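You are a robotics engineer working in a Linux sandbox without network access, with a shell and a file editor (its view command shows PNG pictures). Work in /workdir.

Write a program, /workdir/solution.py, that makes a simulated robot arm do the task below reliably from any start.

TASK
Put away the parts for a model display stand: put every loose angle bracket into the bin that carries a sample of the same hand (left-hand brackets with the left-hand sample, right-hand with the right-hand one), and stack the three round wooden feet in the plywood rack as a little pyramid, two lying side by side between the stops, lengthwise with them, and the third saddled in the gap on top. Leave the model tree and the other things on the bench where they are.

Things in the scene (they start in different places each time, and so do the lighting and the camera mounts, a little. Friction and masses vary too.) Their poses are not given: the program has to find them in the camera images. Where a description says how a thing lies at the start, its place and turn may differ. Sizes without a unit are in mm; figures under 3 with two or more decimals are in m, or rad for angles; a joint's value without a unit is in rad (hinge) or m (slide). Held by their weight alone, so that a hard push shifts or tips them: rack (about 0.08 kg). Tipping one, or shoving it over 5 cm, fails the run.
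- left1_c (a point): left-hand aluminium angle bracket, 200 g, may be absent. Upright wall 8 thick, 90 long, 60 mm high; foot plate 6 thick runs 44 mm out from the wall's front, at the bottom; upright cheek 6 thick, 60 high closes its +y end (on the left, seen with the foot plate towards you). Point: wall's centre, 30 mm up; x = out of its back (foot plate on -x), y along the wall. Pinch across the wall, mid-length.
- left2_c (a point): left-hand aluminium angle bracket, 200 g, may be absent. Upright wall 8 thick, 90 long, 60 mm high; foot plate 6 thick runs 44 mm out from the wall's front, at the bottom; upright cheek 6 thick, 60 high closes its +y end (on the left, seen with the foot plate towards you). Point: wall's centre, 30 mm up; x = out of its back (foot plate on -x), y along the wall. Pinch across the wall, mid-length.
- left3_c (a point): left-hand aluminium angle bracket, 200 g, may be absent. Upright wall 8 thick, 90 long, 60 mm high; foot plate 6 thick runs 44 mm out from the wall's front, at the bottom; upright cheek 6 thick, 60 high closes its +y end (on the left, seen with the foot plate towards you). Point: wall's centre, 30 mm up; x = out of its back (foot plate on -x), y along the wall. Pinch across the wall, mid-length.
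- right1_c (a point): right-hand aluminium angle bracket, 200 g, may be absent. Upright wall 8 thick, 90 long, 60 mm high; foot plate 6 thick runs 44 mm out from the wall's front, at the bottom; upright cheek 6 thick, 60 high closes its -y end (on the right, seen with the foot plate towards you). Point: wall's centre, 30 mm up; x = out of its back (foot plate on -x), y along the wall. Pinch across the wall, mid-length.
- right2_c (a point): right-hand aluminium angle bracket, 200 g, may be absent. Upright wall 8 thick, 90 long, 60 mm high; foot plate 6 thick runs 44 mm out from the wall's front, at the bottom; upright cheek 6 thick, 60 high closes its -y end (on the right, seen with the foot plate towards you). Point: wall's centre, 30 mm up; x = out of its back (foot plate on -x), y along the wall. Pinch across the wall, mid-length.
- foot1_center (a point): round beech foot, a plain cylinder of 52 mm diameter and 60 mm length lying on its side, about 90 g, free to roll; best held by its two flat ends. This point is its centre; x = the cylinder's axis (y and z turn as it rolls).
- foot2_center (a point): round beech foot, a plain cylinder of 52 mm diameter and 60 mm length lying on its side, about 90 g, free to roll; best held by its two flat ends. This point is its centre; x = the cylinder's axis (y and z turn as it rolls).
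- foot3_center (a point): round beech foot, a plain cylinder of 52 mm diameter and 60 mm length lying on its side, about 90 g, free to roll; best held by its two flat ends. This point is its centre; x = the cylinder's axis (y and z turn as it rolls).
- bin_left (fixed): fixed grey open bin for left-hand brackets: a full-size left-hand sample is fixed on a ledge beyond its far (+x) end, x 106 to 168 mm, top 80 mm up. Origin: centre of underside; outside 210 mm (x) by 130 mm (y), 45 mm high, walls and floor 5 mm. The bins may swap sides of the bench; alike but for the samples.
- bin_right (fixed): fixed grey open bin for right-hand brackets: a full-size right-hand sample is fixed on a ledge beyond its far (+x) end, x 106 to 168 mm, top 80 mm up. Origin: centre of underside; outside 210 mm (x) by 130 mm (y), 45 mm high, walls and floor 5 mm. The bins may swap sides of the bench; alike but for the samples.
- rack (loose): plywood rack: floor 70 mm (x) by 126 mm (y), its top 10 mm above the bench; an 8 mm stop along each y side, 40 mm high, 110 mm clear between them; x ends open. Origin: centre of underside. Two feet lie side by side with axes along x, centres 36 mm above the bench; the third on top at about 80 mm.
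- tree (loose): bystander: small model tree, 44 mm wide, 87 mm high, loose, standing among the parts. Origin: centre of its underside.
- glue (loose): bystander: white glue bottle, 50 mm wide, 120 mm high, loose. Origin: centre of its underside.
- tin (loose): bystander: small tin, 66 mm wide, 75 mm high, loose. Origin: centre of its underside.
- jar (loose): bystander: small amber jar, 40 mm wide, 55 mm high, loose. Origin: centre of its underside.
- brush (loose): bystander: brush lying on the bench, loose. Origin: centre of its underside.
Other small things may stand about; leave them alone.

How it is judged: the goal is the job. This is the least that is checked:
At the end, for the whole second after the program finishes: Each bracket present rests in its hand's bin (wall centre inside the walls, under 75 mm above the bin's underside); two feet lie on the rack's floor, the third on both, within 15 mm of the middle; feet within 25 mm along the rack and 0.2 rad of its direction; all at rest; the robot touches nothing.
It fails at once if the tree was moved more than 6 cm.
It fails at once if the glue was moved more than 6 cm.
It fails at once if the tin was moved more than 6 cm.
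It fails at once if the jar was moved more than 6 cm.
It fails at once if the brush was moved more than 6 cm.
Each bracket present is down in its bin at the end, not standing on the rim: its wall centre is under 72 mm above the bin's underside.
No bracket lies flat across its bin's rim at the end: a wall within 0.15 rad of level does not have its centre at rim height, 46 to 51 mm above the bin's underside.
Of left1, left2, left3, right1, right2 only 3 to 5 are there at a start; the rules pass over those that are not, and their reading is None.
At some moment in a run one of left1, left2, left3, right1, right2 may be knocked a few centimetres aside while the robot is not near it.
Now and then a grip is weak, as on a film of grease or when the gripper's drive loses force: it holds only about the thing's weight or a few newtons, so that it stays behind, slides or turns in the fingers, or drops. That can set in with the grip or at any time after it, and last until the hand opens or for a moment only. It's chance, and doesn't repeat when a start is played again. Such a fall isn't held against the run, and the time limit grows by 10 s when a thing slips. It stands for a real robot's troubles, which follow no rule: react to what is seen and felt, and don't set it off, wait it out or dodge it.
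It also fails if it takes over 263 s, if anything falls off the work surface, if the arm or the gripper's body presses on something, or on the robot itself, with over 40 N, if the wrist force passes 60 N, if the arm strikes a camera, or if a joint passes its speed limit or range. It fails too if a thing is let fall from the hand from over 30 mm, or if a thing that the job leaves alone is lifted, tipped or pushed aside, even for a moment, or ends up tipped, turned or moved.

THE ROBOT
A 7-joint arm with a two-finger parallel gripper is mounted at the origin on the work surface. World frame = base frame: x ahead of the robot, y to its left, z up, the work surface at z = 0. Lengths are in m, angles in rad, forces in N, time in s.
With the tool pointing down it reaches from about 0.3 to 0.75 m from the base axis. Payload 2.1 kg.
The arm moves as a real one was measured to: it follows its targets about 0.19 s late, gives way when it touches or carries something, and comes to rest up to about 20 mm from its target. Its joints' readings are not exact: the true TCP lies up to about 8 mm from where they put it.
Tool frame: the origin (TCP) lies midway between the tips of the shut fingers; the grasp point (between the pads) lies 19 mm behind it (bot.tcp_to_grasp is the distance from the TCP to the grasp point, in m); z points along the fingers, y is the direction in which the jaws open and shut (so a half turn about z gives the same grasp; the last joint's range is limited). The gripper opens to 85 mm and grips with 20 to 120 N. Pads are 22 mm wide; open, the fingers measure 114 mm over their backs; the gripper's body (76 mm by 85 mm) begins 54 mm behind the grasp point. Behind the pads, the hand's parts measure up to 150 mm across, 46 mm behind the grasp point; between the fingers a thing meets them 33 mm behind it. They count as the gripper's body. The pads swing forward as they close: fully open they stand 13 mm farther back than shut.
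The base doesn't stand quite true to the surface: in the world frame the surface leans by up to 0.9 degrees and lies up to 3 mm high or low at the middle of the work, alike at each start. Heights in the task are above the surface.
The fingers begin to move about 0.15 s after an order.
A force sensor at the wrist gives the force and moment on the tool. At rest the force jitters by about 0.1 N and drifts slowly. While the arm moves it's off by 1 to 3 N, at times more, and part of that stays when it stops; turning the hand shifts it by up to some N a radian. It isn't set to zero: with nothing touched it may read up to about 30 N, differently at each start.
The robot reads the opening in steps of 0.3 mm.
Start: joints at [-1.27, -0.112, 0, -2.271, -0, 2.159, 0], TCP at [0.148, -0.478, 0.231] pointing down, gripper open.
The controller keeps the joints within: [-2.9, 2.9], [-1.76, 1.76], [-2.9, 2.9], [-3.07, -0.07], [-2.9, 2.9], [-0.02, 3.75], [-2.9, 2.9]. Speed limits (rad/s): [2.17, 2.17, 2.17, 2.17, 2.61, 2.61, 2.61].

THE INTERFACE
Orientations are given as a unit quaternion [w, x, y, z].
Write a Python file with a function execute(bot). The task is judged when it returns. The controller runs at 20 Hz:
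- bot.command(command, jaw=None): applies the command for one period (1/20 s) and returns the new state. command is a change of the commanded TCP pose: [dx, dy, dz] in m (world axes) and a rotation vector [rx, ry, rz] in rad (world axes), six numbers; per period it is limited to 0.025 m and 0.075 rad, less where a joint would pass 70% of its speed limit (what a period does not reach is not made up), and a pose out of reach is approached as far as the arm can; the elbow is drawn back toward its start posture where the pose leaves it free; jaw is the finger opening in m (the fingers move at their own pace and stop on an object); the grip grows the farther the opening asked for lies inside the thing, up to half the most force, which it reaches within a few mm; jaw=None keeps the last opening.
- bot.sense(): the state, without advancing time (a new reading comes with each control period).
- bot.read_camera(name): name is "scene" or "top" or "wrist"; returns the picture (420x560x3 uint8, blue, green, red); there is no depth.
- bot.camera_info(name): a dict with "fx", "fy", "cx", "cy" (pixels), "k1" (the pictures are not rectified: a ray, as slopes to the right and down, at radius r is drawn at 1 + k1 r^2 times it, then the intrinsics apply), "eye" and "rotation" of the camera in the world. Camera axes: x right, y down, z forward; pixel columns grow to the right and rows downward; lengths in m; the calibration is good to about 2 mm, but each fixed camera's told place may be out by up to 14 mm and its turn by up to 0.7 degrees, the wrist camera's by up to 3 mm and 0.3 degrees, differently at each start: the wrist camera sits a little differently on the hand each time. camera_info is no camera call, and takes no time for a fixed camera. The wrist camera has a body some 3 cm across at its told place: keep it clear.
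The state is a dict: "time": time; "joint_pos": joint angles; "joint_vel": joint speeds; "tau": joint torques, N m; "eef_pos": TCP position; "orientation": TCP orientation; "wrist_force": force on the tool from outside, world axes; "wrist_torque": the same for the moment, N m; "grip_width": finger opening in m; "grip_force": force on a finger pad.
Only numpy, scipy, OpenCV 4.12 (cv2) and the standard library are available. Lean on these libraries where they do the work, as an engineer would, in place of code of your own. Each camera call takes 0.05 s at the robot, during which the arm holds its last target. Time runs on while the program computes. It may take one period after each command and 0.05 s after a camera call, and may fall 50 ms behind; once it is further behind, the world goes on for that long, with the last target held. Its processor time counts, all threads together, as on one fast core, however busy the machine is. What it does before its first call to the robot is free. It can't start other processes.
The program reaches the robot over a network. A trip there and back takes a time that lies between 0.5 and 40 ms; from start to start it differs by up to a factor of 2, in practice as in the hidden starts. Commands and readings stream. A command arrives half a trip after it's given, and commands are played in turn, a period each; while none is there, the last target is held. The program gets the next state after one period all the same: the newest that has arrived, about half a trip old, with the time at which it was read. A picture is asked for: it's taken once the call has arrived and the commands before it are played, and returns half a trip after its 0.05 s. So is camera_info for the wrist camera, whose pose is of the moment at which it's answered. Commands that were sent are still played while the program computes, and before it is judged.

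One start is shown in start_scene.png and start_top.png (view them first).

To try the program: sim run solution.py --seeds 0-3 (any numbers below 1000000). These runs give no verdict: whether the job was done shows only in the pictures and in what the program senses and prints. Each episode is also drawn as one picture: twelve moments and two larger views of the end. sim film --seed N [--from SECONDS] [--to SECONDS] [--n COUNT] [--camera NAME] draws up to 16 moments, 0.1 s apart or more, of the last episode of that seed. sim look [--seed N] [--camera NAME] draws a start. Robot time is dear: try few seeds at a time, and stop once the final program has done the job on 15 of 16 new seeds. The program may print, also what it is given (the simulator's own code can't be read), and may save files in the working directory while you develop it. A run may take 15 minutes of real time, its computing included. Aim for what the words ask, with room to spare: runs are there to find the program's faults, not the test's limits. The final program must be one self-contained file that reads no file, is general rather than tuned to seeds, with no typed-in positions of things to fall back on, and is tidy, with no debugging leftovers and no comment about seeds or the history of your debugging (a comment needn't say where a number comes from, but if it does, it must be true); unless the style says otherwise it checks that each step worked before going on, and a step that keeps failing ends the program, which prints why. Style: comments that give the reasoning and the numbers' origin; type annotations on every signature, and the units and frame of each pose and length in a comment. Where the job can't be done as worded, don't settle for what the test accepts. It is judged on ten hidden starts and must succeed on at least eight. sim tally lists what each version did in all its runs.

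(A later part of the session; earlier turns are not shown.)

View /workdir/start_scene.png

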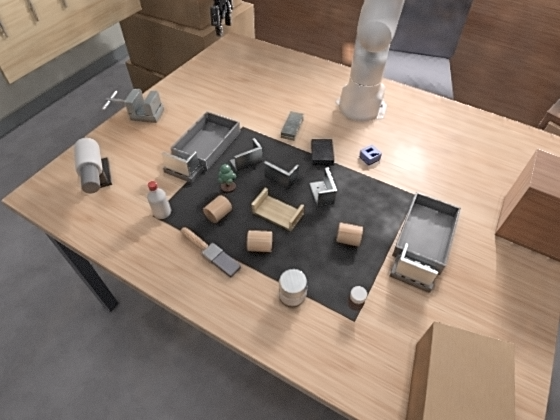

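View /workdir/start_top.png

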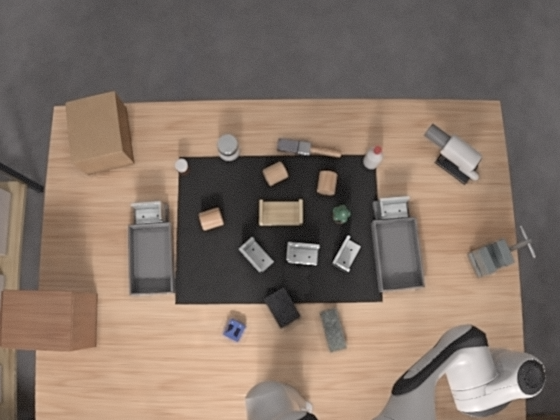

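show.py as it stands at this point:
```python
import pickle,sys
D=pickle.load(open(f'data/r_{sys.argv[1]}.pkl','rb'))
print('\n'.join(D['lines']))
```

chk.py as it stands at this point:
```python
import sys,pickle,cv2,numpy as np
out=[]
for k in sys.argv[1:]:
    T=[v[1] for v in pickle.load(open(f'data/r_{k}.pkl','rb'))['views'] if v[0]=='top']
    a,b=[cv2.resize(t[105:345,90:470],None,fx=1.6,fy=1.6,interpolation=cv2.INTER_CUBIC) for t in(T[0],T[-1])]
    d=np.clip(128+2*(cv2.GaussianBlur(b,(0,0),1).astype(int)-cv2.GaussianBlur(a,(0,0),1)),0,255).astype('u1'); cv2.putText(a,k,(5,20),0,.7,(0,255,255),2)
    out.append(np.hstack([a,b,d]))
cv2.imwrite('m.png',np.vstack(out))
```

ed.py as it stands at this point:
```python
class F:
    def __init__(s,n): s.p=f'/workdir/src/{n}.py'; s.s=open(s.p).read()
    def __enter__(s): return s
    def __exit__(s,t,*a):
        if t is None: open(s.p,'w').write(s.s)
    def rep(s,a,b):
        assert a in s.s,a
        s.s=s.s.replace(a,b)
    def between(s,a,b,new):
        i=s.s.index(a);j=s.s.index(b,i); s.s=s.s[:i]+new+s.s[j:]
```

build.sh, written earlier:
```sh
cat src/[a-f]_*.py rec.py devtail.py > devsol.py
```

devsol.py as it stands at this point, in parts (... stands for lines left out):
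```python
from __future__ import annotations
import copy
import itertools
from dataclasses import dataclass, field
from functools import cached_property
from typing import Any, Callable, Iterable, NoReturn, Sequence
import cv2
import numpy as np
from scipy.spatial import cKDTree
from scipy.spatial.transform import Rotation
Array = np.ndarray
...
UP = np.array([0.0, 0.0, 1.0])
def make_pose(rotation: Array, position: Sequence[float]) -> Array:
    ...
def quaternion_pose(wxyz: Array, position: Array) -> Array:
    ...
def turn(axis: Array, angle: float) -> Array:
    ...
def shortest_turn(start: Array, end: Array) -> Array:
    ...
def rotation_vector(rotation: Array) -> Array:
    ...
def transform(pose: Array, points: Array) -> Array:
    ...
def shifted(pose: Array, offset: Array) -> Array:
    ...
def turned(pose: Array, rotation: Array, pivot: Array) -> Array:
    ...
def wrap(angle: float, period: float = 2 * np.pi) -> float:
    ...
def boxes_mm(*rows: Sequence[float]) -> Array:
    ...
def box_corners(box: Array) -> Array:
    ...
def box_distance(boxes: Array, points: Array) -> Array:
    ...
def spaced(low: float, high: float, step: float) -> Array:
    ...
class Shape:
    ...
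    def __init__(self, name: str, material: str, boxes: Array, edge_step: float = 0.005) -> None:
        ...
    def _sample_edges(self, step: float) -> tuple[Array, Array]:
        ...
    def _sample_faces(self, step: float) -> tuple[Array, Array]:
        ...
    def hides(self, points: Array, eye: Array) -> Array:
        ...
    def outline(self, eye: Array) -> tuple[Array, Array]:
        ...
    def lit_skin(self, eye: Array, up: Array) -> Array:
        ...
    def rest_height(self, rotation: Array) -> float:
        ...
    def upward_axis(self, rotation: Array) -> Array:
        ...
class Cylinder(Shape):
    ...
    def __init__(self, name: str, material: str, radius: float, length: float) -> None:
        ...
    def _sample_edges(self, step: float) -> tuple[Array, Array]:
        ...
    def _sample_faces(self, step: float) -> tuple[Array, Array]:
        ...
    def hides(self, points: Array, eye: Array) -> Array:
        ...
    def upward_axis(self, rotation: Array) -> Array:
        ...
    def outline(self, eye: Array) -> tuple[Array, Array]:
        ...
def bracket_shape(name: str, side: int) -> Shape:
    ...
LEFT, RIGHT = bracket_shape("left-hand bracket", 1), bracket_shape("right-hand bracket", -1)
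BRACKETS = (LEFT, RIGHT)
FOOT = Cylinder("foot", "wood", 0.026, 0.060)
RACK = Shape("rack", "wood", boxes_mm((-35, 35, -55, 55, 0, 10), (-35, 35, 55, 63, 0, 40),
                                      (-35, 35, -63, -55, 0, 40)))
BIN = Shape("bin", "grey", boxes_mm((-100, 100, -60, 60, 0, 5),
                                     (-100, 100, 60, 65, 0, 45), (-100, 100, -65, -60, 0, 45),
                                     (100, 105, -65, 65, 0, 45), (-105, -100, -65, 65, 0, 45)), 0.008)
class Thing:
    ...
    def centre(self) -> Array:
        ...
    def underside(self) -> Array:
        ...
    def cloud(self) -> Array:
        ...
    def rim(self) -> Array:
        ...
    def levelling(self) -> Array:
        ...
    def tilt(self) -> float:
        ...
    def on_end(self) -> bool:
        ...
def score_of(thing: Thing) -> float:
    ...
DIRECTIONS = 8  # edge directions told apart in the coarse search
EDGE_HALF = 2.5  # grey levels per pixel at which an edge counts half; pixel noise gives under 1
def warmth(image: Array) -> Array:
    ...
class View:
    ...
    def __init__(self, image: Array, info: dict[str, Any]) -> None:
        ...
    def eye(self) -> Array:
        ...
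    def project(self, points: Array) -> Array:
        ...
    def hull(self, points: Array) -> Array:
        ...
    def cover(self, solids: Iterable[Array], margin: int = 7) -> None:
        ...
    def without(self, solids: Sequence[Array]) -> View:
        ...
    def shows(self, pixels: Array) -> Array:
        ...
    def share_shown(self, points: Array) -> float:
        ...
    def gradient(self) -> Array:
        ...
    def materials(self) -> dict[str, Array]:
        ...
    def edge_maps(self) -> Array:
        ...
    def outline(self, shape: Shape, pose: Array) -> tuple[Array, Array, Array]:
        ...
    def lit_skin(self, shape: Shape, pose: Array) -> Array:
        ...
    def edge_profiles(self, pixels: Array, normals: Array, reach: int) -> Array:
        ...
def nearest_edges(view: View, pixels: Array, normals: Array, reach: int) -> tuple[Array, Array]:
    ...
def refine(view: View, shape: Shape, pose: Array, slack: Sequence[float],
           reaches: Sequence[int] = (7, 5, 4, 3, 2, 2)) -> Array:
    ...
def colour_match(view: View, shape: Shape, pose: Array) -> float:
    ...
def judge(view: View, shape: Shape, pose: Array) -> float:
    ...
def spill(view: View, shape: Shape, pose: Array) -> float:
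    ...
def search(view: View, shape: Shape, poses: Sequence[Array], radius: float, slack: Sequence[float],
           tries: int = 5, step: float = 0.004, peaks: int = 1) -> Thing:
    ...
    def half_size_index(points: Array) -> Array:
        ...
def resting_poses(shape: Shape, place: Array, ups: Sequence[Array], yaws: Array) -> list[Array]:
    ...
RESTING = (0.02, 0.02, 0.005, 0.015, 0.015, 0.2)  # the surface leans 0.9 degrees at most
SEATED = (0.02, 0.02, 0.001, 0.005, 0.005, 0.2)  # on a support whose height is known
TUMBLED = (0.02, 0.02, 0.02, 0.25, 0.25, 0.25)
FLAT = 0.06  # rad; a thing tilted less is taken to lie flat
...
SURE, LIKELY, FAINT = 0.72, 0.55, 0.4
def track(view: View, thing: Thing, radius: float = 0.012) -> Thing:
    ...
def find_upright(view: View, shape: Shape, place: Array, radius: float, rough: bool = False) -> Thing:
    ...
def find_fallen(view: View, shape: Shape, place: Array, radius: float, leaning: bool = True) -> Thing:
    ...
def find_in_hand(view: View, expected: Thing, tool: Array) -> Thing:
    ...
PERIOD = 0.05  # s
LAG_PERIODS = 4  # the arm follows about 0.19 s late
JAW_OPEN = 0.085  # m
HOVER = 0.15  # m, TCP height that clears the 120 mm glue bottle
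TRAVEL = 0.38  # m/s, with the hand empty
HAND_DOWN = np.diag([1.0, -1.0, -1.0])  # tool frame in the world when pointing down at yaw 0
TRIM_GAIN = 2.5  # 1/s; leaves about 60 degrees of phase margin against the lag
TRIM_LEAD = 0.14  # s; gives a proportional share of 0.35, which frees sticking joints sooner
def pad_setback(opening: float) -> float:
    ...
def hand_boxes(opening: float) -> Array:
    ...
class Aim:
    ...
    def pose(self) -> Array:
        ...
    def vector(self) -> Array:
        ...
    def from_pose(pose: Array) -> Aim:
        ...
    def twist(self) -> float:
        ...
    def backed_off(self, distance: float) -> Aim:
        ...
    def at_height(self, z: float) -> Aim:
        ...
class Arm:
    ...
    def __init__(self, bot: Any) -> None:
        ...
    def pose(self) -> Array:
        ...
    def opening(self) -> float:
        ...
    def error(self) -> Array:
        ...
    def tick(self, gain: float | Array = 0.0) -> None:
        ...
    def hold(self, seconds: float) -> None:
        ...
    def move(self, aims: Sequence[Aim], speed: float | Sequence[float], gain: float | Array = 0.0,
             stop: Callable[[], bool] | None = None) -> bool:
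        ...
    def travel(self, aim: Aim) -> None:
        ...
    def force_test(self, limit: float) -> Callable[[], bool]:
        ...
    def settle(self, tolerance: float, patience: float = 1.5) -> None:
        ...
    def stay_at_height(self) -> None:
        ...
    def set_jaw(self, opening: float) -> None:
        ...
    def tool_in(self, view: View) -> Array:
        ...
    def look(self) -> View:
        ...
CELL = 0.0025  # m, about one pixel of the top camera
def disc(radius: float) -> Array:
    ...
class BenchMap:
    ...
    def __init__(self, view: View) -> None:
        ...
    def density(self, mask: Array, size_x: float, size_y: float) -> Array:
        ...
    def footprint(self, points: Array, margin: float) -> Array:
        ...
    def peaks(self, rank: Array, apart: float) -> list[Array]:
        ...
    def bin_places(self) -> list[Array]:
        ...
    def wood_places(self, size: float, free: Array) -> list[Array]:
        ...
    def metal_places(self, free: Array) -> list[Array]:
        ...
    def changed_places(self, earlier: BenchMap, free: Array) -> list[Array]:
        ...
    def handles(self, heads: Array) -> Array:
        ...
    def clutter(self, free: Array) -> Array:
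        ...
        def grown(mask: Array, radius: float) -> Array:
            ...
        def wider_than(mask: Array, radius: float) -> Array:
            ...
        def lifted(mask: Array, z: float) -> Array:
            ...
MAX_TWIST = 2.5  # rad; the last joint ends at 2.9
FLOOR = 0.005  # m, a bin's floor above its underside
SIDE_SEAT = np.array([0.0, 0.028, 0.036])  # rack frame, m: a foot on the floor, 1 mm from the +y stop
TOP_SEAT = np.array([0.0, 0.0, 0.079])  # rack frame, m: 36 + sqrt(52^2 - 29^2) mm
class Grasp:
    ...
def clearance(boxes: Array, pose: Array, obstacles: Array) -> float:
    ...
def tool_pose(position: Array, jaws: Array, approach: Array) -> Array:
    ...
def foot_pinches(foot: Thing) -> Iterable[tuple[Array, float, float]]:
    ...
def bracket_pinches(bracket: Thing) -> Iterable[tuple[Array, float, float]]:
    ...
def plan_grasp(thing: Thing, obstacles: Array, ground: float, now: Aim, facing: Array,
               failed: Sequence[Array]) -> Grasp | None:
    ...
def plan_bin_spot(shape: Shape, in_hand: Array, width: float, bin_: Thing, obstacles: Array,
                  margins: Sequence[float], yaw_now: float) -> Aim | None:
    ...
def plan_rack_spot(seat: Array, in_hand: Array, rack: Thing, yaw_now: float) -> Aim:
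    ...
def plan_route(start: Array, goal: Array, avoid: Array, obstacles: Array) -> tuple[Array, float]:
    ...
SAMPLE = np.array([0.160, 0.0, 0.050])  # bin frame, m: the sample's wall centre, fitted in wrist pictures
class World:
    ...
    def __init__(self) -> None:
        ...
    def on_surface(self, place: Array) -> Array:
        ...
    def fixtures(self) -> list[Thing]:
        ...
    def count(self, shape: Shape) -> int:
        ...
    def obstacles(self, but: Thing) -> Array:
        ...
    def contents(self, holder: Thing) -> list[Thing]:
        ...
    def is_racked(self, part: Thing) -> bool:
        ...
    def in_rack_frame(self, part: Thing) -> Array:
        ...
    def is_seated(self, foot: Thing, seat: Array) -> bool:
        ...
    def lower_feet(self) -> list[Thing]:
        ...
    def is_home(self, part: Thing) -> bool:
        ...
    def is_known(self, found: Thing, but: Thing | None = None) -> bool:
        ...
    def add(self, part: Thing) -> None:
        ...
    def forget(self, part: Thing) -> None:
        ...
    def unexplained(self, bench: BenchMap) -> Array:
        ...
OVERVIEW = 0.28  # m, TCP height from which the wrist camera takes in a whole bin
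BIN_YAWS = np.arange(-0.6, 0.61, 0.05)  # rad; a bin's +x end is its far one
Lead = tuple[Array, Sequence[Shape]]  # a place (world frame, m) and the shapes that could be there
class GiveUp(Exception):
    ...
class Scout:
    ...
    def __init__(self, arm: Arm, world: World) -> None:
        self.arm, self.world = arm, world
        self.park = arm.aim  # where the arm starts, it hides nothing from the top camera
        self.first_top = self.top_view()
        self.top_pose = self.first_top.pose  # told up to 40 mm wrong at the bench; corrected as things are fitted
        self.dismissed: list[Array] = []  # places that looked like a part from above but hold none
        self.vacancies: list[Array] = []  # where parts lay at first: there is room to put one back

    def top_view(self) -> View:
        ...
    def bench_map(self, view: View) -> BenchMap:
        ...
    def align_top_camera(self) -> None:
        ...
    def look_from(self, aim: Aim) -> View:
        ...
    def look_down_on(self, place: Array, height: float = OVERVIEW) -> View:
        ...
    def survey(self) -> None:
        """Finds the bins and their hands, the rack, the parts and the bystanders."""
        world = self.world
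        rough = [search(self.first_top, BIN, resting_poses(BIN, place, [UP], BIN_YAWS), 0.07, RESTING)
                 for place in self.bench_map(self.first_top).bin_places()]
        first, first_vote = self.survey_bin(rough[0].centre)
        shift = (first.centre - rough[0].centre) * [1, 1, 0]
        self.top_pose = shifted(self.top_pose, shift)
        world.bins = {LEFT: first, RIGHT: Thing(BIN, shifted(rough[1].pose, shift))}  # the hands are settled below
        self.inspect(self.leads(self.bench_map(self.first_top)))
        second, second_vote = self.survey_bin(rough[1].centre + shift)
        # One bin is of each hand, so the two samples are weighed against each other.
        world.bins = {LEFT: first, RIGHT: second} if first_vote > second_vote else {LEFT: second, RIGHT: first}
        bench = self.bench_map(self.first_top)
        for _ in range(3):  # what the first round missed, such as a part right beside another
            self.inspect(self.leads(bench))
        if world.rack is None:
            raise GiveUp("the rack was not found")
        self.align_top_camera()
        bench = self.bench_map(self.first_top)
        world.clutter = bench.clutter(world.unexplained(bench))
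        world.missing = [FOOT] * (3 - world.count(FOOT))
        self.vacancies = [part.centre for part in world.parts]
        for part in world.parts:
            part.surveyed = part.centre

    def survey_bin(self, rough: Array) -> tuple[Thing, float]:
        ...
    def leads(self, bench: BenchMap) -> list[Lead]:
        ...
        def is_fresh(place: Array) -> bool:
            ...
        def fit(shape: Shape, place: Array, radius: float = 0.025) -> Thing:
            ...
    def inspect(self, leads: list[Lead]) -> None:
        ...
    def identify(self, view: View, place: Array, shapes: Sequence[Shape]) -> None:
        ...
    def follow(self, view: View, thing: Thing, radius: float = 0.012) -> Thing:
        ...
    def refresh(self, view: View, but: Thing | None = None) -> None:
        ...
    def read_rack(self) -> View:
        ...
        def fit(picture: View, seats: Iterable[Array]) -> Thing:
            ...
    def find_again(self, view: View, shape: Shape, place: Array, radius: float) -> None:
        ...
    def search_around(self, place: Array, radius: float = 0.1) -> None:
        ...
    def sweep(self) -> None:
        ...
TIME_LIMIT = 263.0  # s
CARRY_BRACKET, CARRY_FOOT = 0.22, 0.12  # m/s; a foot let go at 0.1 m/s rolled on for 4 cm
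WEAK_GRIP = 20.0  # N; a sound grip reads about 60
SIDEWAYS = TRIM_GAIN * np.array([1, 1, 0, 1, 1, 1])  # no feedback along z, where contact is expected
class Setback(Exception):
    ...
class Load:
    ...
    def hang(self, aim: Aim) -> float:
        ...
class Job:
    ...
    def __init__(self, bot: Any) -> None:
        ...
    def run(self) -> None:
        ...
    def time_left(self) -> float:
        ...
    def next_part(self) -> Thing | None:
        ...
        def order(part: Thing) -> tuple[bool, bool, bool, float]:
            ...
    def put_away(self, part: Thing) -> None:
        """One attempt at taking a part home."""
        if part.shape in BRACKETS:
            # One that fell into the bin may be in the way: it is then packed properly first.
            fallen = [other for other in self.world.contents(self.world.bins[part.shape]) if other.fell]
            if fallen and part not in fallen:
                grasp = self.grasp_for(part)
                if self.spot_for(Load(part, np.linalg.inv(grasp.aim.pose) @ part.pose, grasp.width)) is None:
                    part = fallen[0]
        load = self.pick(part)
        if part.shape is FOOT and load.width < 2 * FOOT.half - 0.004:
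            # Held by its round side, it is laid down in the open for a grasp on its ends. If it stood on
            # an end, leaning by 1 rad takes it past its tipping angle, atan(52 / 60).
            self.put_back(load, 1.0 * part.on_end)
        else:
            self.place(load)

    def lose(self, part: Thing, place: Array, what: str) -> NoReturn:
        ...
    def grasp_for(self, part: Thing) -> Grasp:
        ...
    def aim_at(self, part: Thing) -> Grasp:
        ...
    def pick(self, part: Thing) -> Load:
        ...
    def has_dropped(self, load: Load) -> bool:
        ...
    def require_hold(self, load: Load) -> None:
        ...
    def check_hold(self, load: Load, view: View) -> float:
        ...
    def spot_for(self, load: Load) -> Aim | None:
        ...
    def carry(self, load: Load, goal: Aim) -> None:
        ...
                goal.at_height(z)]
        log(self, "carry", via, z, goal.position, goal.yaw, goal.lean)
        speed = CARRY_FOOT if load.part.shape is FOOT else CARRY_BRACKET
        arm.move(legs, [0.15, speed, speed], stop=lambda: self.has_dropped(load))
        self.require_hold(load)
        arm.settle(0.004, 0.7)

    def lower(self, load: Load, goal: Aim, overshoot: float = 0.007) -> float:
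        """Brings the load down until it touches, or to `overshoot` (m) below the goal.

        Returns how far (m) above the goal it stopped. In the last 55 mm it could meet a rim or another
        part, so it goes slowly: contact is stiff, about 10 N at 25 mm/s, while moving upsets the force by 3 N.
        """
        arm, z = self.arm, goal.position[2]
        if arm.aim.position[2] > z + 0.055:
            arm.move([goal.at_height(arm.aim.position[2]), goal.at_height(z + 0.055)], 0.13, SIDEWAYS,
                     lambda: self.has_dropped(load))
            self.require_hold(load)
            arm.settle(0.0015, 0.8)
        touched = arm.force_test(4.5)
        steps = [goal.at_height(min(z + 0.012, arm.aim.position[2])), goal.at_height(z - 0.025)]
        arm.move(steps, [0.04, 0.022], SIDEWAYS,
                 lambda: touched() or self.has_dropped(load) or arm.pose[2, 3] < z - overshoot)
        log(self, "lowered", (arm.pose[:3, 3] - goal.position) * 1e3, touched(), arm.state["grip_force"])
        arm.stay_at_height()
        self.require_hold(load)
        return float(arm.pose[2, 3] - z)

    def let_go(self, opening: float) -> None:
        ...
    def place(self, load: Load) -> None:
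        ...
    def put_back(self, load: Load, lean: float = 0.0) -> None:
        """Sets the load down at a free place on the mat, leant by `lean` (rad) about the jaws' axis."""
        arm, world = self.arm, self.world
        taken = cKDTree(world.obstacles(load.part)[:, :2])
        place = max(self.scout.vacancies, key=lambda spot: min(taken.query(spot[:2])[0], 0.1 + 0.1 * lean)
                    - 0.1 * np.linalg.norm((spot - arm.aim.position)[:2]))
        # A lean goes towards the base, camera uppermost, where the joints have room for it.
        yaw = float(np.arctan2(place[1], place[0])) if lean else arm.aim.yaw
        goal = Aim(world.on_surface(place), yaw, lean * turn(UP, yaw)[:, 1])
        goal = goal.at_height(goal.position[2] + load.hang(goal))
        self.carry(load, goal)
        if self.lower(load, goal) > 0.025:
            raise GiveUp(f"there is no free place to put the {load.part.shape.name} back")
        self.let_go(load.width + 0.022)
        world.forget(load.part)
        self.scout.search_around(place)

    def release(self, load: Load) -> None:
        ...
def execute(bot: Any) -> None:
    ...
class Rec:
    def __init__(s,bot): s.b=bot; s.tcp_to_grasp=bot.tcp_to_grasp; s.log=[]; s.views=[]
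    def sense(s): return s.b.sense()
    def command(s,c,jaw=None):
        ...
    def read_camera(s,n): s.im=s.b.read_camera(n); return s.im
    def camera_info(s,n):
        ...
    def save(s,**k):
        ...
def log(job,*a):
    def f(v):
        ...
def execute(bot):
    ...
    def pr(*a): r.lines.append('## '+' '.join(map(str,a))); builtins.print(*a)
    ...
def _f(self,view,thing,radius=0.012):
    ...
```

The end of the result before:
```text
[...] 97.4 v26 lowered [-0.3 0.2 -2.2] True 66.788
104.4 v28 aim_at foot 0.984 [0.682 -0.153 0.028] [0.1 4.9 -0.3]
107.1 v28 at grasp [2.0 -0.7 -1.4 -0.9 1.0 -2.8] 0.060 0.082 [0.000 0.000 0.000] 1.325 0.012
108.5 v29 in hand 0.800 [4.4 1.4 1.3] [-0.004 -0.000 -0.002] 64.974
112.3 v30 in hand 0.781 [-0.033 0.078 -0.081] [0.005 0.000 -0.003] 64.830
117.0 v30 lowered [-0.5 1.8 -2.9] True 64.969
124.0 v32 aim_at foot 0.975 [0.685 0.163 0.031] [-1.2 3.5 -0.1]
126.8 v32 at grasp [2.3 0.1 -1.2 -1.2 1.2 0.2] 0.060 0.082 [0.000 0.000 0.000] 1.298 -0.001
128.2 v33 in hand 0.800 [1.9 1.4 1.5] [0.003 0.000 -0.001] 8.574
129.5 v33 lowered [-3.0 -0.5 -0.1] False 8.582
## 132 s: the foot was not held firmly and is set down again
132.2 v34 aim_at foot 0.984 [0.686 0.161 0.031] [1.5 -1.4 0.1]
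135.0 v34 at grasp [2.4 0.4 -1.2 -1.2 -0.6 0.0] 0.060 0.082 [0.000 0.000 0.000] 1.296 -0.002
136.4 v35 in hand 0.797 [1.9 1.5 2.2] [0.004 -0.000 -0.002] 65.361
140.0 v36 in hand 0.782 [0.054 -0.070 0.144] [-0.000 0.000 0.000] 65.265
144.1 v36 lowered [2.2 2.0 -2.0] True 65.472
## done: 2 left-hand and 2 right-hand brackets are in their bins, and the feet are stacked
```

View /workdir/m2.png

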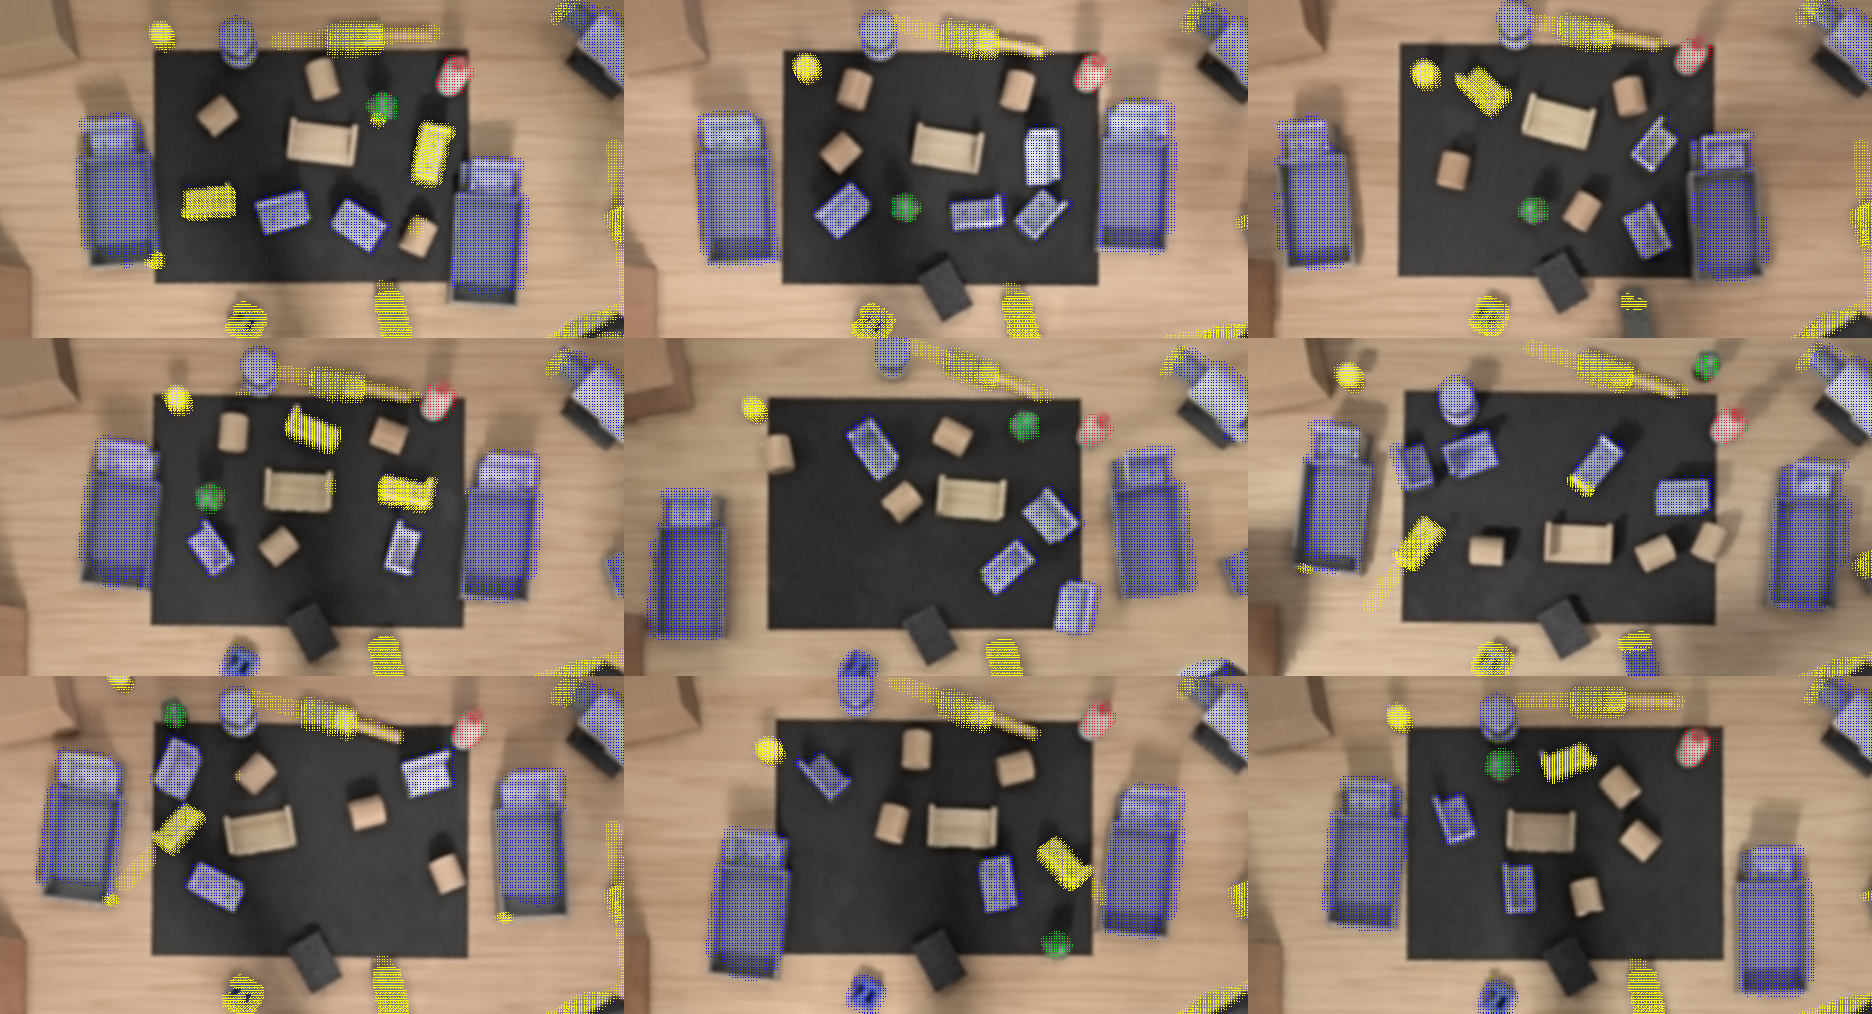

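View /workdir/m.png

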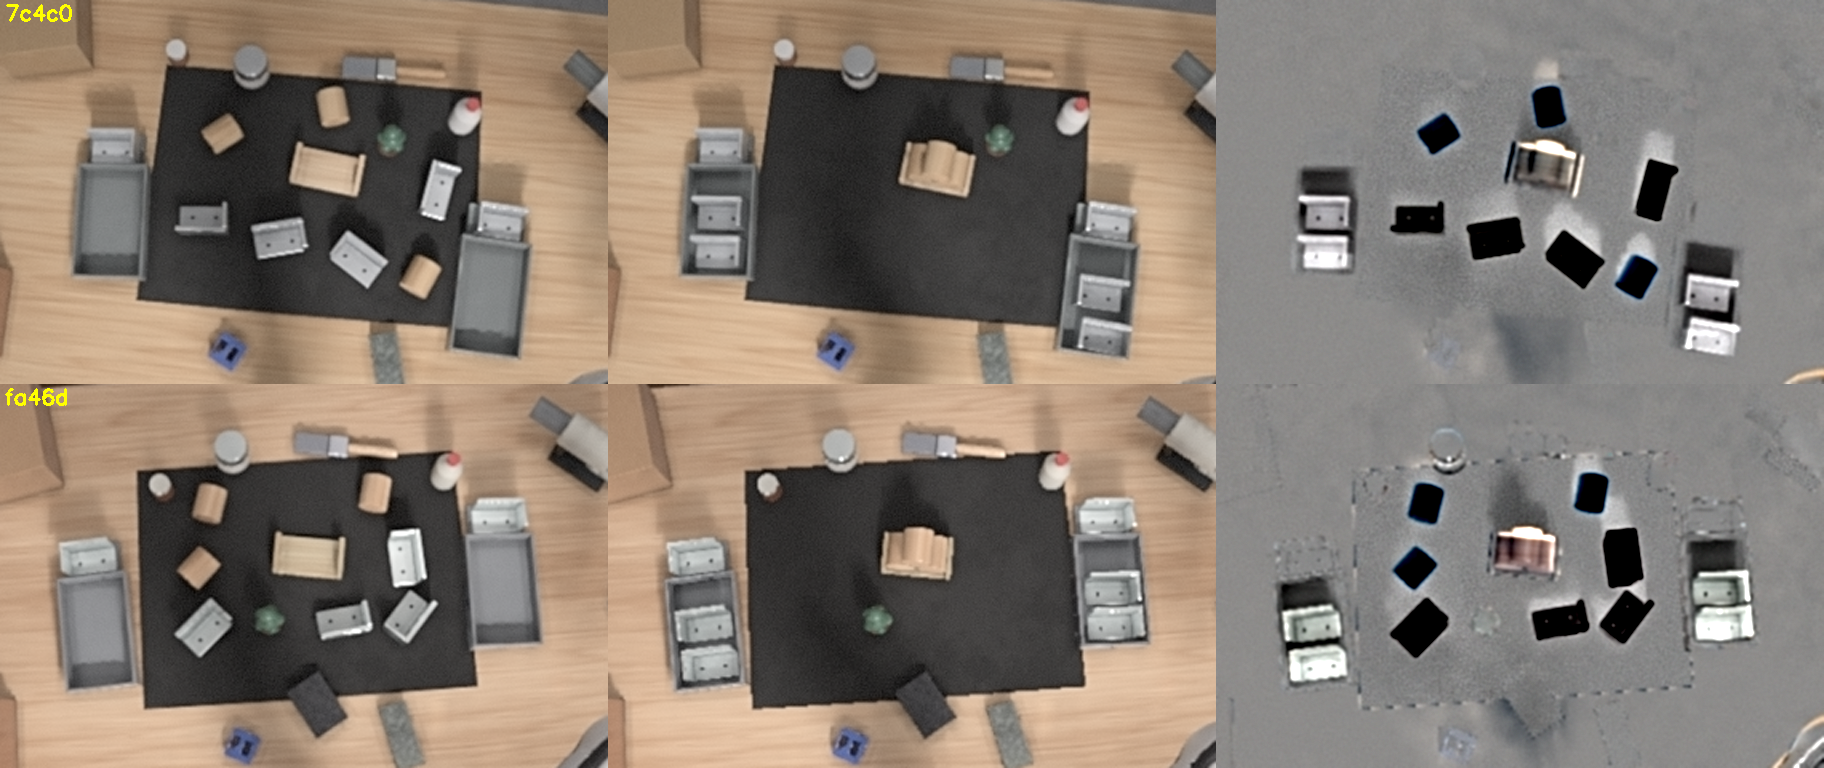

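```bash
cd /workdir; wc -l src/*; cat > inj_feet.py <<'E'
_h=World.is_home
World.is_home=lambda s,p: True if p.shape is not FOOT else _h(s,p)
E
cat devsol.py inj_feet.py > x.py;  sim run x.py --seeds 7-8; for k in 7c4c0 fa46d; do python show.py $k | grep -E 'align|at grasp|in hand|aim_at|lowered|##'; done; python chk.py 7c4c0 fa46d
```

View /workdir/m.png

```text
  276 src/a_geometry.py
  321 src/b_vision.py
  196 src/c_arm.py
  122 src/d_map.py
  171 src/e_plan.py
  720 src/f_task.py
 1806 total
seed 7: ran (76.24 s, 4.47 s of it while the program computed)
  peaks (forces smoothed over 0.04 s; joint_speed as a share of its limit): {'wrist_N': 6.53, 'joint_speed': 0.49}
  printed:
    done: 3 left-hand and 2 right-hand brackets are in their bins, and the feet are stacked
    saved 7c4c0
seed 8: ran (252.19 s, 12.47 s of it while the program computed)
  peaks (forces smoothed over 0.04 s; joint_speed as a share of its limit): {'wrist_N': 6.44, 'joint_speed': 0.66}
  printed:
    stopped: out of time
    saved fa46d
seed 7 drawn, picture: /workdir/pics/film_20_7.png
seed 8 drawn, picture: /workdir/pics/film_20_8.png
2 run
13.8 v6 align [1.0 0.0 0.0 -0.0 1.0 0.0] [8.0 1.0 1.0 -2.0 -2.0 -2.0 -1.0 -0.0 0.0 1.0 1.0 2.0 1.0 -1.0 0.0 3.0 -2.0 -0.0 2.0 -0.0]
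16.4 v7 aim_at foot 0.960 [0.631 0.177 0.032] [-0.7 5.4 0.2]
19.1 v7 at grasp [1.9 1.5 -0.9 3.9 1.2 -5.8] 0.060 0.082 [0.000 0.000 0.000] 0.696 0.042
20.5 v8 in hand 0.866 [0.5 1.5 4.4] [-0.004 -0.000 -0.010] 65.188
23.8 v9 in hand 0.844 [0.333 -0.152 0.242] [0.001 0.000 -0.001] 64.986
28.1 v9 lowered [-0.5 0.1 -6.2] True 66.586
34.8 v11 aim_at foot 0.951 [0.698 -0.026 0.031] [-1.8 -2.5 -0.5]
37.5 v11 at grasp [2.1 -0.9 -0.8 -4.8 0.9 1.1] 0.060 0.082 [0.000 -0.000 0.000] -1.296 0.013
38.9 v12 in hand 0.867 [-2.7 1.5 4.0] [0.010 0.000 -0.004] 66.363
42.1 v13 in hand 0.750 [-0.5 -1.0 3.6] [-0.001 -0.000 -0.004] 70.675
46.1 v13 lowered [0.3 -0.3 -1.5] True 71.382
52.7 v15 aim_at foot 0.989 [0.393 -0.211 0.031] [-1.0 5.0 -0.2]
55.5 v15 at grasp [1.4 -1.0 0.3 -2.0 -0.0 0.3] 0.060 0.082 [0.000 0.000 0.000] 1.135 0.029
56.9 v16 in hand 0.821 [3.9 1.2 2.7] [0.002 -0.000 -0.011] 64.465
61.2 v17 in hand 0.830 [-0.085 -0.075 0.008] [0.005 0.000 -0.003] 64.459
65.2 v17 lowered [-1.1 0.1 -1.3] True 64.798
## done: 3 left-hand and 2 right-hand brackets are in their bins, and the feet are stacked
12.3 v6 align [1.0 0.0 0.0 -0.0 1.0 0.0] [1.0 -2.0 6.0 0.0 3.0 13.0 -2.0 0.0 -0.0 -1.0 0.0 3.0 3.0 -1.0 2.0 0.0 -2.0 2.0 -2.0 -2.0]
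14.7 v7 aim_at foot 0.984 [0.562 0.189 0.033] [-2.3 4.1 -0.1]
17.4 v7 at grasp [2.0 0.4 -0.4 -1.1 -0.7 0.4] 0.060 0.082 [-0.000 -0.000 0.000] 0.789 0.029
18.8 v8 in hand 0.853 [0.5 1.5 3.1] [0.006 0.000 -0.004] 64.807
22.1 v9 in hand 0.776 [0.319 -0.096 0.481] [0.007 -0.000 0.004] 64.666
26.2 v9 lowered [-0.3 0.2 -3.2] True 66.671
33.3 v11 aim_at foot 0.987 [0.682 -0.153 0.028] [0.1 4.8 -0.3]
36.0 v11 at grasp [2.1 -0.6 -1.4 -0.7 0.7 -2.4] 0.060 0.082 [0.000 0.000 0.000] 1.322 0.021
37.4 v12 in hand 0.826 [4.2 1.5 1.4] [0.002 -0.000 -0.002] 64.859
41.0 v13 in hand 0.812 [-0.076 -0.093 0.002] [0.008 0.000 -0.003] 64.771
45.5 v13 lowered [-0.8 1.6 -3.2] True 66.848
52.0 v15 aim_at foot 0.899 [0.683 0.162 0.031] [-3.0 2.5 -0.3]
54.7 v15 at grasp [2.2 0.4 -0.9 0.3 0.3 5.0] 0.052 0.074 [-0.000 -0.001 0.000] -0.277 0.014
56.1 v16 in hand 0.727 [-3.5 1.8 2.3] [0.001 0.010 0.008] 62.476
61.0 v16 lowered [-0.4 0.0 -1.6] True 62.679
66.2 v18 aim_at foot 0.897 [0.687 0.156 0.031] [-2.0 1.8 -1.2]
69.0 v18 at grasp [1.4 0.2 -1.8 -0.2 0.4 0.2] 0.052 0.074 [-0.000 -0.001 0.000] -0.280 0.014
70.4 v19 in hand 0.750 [-3.1 1.9 1.7] [0.000 0.011 0.003] 62.467
75.2 v19 lowered [-1.2 -0.2 -2.1] True 63.556
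80.3 v21 aim_at foot 0.908 [0.685 0.156 0.031] [-2.0 1.8 -0.9]
83.1 v21 at grasp [1.2 -0.5 -2.0 -2.9 0.4 3.5] 0.052 0.074 [-0.000 -0.002 0.000] -0.284 0.015
84.4 v22 in hand 0.743 [-3.4 1.8 0.8] [0.001 0.012 0.007] 62.457
89.2 v22 lowered [-1.6 -0.3 -1.7] True 62.708
94.6 v24 aim_at foot 0.901 [0.685 0.156 0.031] [-2.1 2.0 -1.1]
97.4 v24 at grasp [1.1 -0.1 -2.0 0.2 1.0 4.9] 0.052 0.074 [-0.000 -0.001 0.000] -0.289 0.015
98.8 v25 in hand 0.733 [-3.3 1.8 0.9] [0.001 0.010 0.009] 62.464
103.8 v25 lowered [-1.6 0.2 -1.7] True 62.589
109.1 v27 aim_at foot 0.902 [0.685 0.157 0.031] [-2.1 2.0 -1.1]
111.9 v27 at grasp [1.0 -0.2 -2.0 -0.0 1.0 5.0] 0.052 0.074 [-0.000 -0.001 0.000] -0.293 0.014
113.3 v28 in hand 0.732 [-3.2 1.8 1.1] [0.001 0.009 0.009] 62.463
118.3 v28 lowered [-1.0 0.2 -1.8] True 62.659
123.6 v30 aim_at foot 0.898 [0.685 0.157 0.031] [-2.1 2.0 -1.0]
126.4 v30 at grasp [1.2 -0.1 -2.0 0.8 1.2 -0.2] 0.052 0.074 [-0.000 -0.001 0.000] -0.299 0.014
127.8 v31 in hand 0.770 [-3.1 1.8 1.2] [0.000 0.012 0.003] 62.465
132.6 v31 lowered [-1.6 -0.3 -2.1] True 64.236
137.7 v33 aim_at foot 0.905 [0.684 0.156 0.031] [-2.0 1.9 -0.9]
140.5 v33 at grasp [1.0 -0.1 -2.0 1.3 1.3 2.6] 0.052 0.074 [-0.000 -0.001 0.000] -0.306 0.015
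141.9 v34 in hand 0.736 [-3.2 1.8 1.1] [0.001 0.012 0.005] 62.466
146.8 v34 lowered [-0.5 0.0 -1.9] True 62.667
151.9 v36 aim_at foot 0.896 [0.686 0.156 0.031] [-1.9 1.9 -1.1]
154.6 v36 at grasp [1.3 0.5 -1.8 0.9 0.5 -0.0] 0.052 0.074 [-0.000 -0.001 0.000] -0.314 0.014
156.0 v37 in hand 0.764 [-3.3 1.8 1.7] [0.000 0.010 0.004] 62.461
160.9 v37 lowered [-1.3 0.1 -2.0] True 63.518
166.1 v39 aim_at foot 0.911 [0.684 0.156 0.031] [-2.1 2.0 -1.0]
169.0 v39 at grasp [1.0 -0.1 -1.9 1.0 1.3 0.9] 0.052 0.074 [-0.000 -0.001 0.000] -0.320 0.015
170.4 v40 in hand 0.742 [-3.0 1.8 1.3] [0.000 0.006 0.005] 62.465
175.4 v40 lowered [-0.1 0.1 -1.9] True 62.676
180.6 v42 aim_at foot 0.913 [0.686 0.156 0.031] [-2.1 1.9 -0.9]
183.4 v42 at grasp [1.5 -0.0 -1.8 1.7 0.6 2.1] 0.052 0.074 [-0.000 -0.001 0.000] -0.327 0.014
184.7 v43 in hand 0.759 [-3.1 1.9 1.6] [0.000 -0.001 0.004] 62.463
189.6 v43 lowered [-1.0 -0.1 -1.8] True 63.680
194.7 v45 aim_at foot 0.908 [0.684 0.156 0.031] [-2.1 2.0 -0.9]
197.6 v45 at grasp [1.0 -0.1 -1.9 0.7 1.3 -0.3] 0.052 0.074 [-0.000 -0.001 0.000] -0.333 0.015
199.0 v46 in hand 0.729 [-2.9 1.9 1.3] [0.000 0.003 0.003] 62.463
204.0 v46 lowered [-0.5 0.1 -1.9] True 62.668
209.1 v48 aim_at foot 0.912 [0.686 0.157 0.031] [-2.0 2.1 -0.9]
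212.0 v48 at grasp [1.5 0.1 -1.7 1.1 0.4 0.1] 0.052 0.074 [-0.001 -0.001 0.000] -0.341 0.015
213.3 v49 in hand 0.752 [-3.1 2.0 1.8] [0.000 0.006 0.003] 62.459
218.2 v49 lowered [-1.2 -0.2 -2.0] True 64.362
223.4 v51 aim_at foot 0.916 [0.684 0.156 0.031] [-2.0 2.1 -1.1]
226.2 v51 at grasp [1.0 -0.0 -2.0 0.6 1.1 4.2] 0.052 0.074 [-0.001 -0.001 0.000] -0.349 0.015
227.6 v52 in hand 0.757 [-3.3 2.0 1.3] [0.001 0.006 0.008] 62.463
232.7 v52 lowered [-0.4 0.6 -2.0] True 62.657
237.8 v54 aim_at foot 0.914 [0.686 0.157 0.031] [-2.1 2.1 -1.0]
240.6 v54 at grasp [1.5 -0.0 -1.7 1.1 0.4 -0.4] 0.052 0.074 [-0.000 -0.001 0.000] -0.356 0.014
241.9 v55 in hand 0.712 [-3.2 1.9 1.4] [0.000 0.008 0.002] 62.458
247.0 v55 lowered [-0.9 -0.1 -1.6] True 62.648
## stopped: out of time
```

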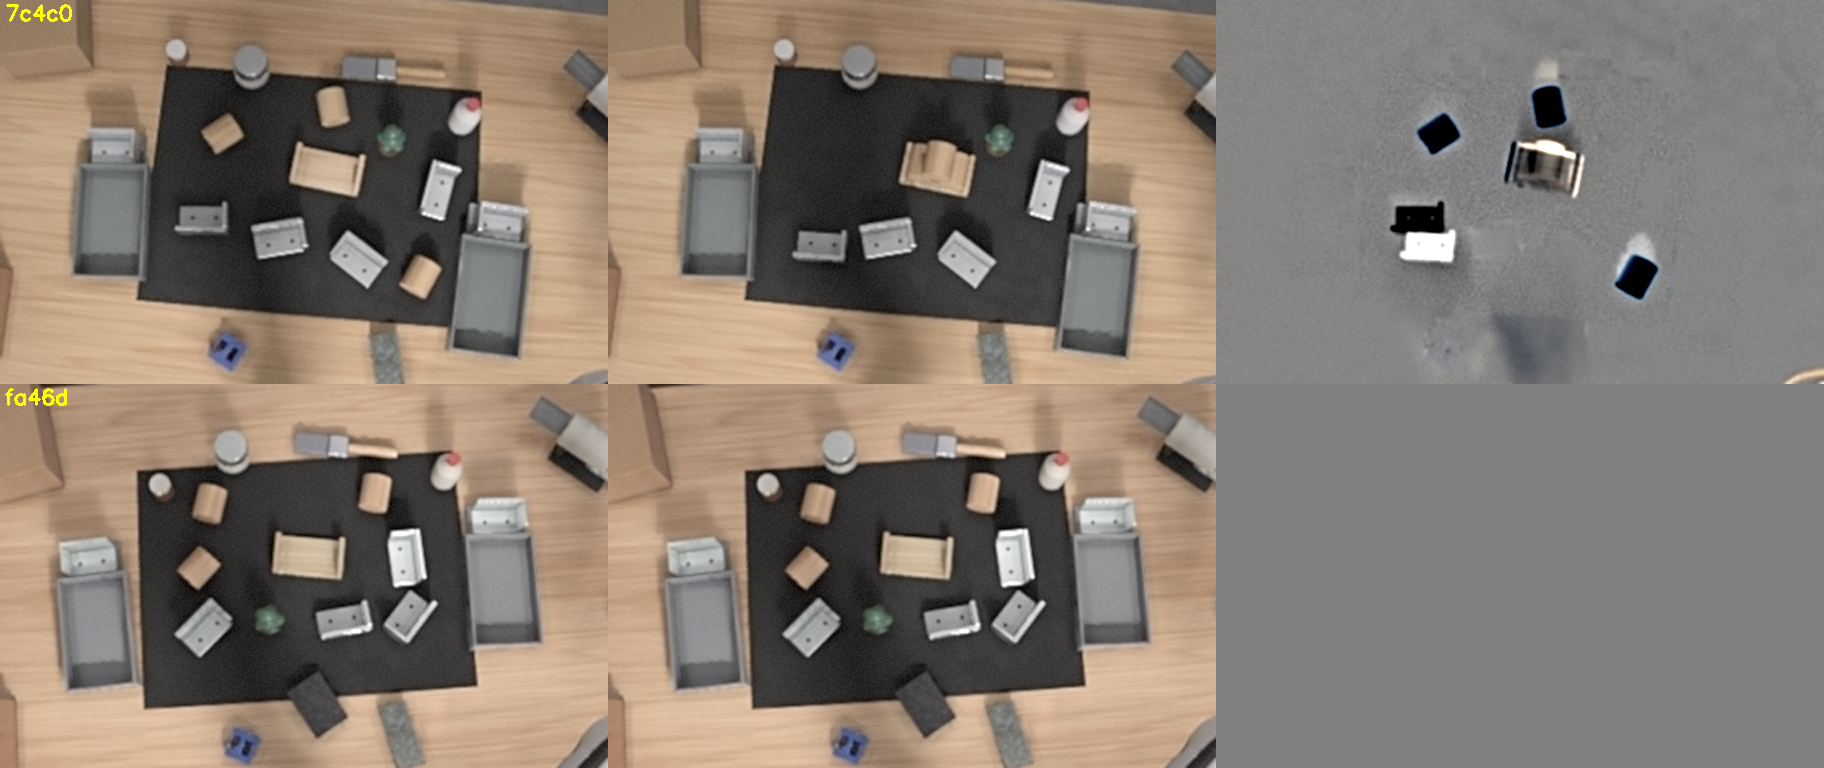

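```bash
cd /workdir; python - <<'E'
from ed import F
with F('f_task') as f:
    f.rep("        self.vacancies: list[Array] = []  # where parts lay at first: there is room to put one back\n","        self.mat_places: list[Array] = []  # where parts lay at first, and between: the mat, within reach\n")
    f.rep("        self.vacancies = [part.centre for part in world.parts]\n","        self.mat_places = [a.centre + share * (b.centre - a.centre) for share in (0, 1 / 3, 2 / 3)\n                           for a, b in itertools.permutations(world.parts, 2)]\n")
    f.between("        place = max(self.scout.vacancies","        # A lean goes",'''        # Room counts up to what the open hand, or the leaning one, needs; then nearness.
        place = max(self.scout.mat_places, key=lambda spot: min(taken.query(spot[:2])[0], 0.1 + 0.08 * lean)
                    - 0.03 * np.linalg.norm((spot - arm.aim.position)[:2]))
''')
    f.rep("            self.put_back(load, 1.0 * part.on_end)\n        else:\n            self.place(load)\n","            self.put_back(load, 1.0 * part.on_end)\n            raise Setback(\"the foot could not be held by its ends where it lay, and was moved\")\n        self.place(load)\n")
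    f.rep("overshoot: float = 0.007","overshoot: float = 0.009")
E
sh build.sh; cat > inj_drop.py <<'E'
import random
_c=Job.carry; _rng=random.Random(); _n={}
def _carry(self,load,goal):
    arm=self.arm; kind=load.part.shape is FOOT; _n[kind]=_n.get(kind,0)+1
    if _n[kind] not in DROPS[kind]: return _c(self,load,goal)
    where=DROPS[kind][_n[kind]]; tick=arm.tick; st={'n':None}; d0=np.linalg.norm((goal.position-arm.aim.position)[:2])
    def t(gain=0.0):
        d=np.linalg.norm(goal.position[:2]-arm.pose[:2,3])
        if st['n'] is None and d<min(where,d0*.8): st['n']=0; st['j']=arm.jaw; arm.jaw=load.width+.007; log(self,'DROP',arm.pose[:3,3])
        elif st['n'] is not None:
            st['n']+=1
            if st['n']==5: arm.jaw=st['j']; arm.tick=tick
        tick(gain)
    arm.tick=t
    _c(self,load,goal); arm.hold(.5); self.require_hold(load)
Job.carry=_carry
E
(cat devsol.py; echo "DROPS={False:{1:.35,3:.105},True:{2:.15}}"; cat inj_drop.py) > x.py; sim run x.py --seeds 9
```

```text
seed 9: ran (196.97 s, 14.67 s of it while the program computed)
  peaks (forces smoothed over 0.04 s; joint_speed as a share of its limit): {'wrist_N': 6.81, 'joint_speed': 0.52}
  printed:
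    24 s: the left-hand bracket slipped from the fingers
    34 s: the left-hand bracket was not pinched: the fingers closed to 48 mm
    45 s: the left-hand bracket was not pinched: the fingers closed to 48 mm
    55 s: the left-hand bracket was not pinched: the fingers closed to 48 mm
    89 s: the right-hand bracket slipped from the fingers
    137 s: the foot slipped from the fingers
    157 s: the feet do not lie in the rack as they should
    167 s: the foot was not pinched: the fingers closed to 48 mm
    177 s: the foot was not pinched: the fingers closed to 40 mm
    185 s: the foot was not pinched: the fingers closed to 48 mm
    195 s: the foot was not pinched: the fingers closed to 40 mm
    stopped: six attempts in a row failed
    saved 83aa0
seed 9 drawn, picture: /workdir/pics/film_21_9.png
1 run
```

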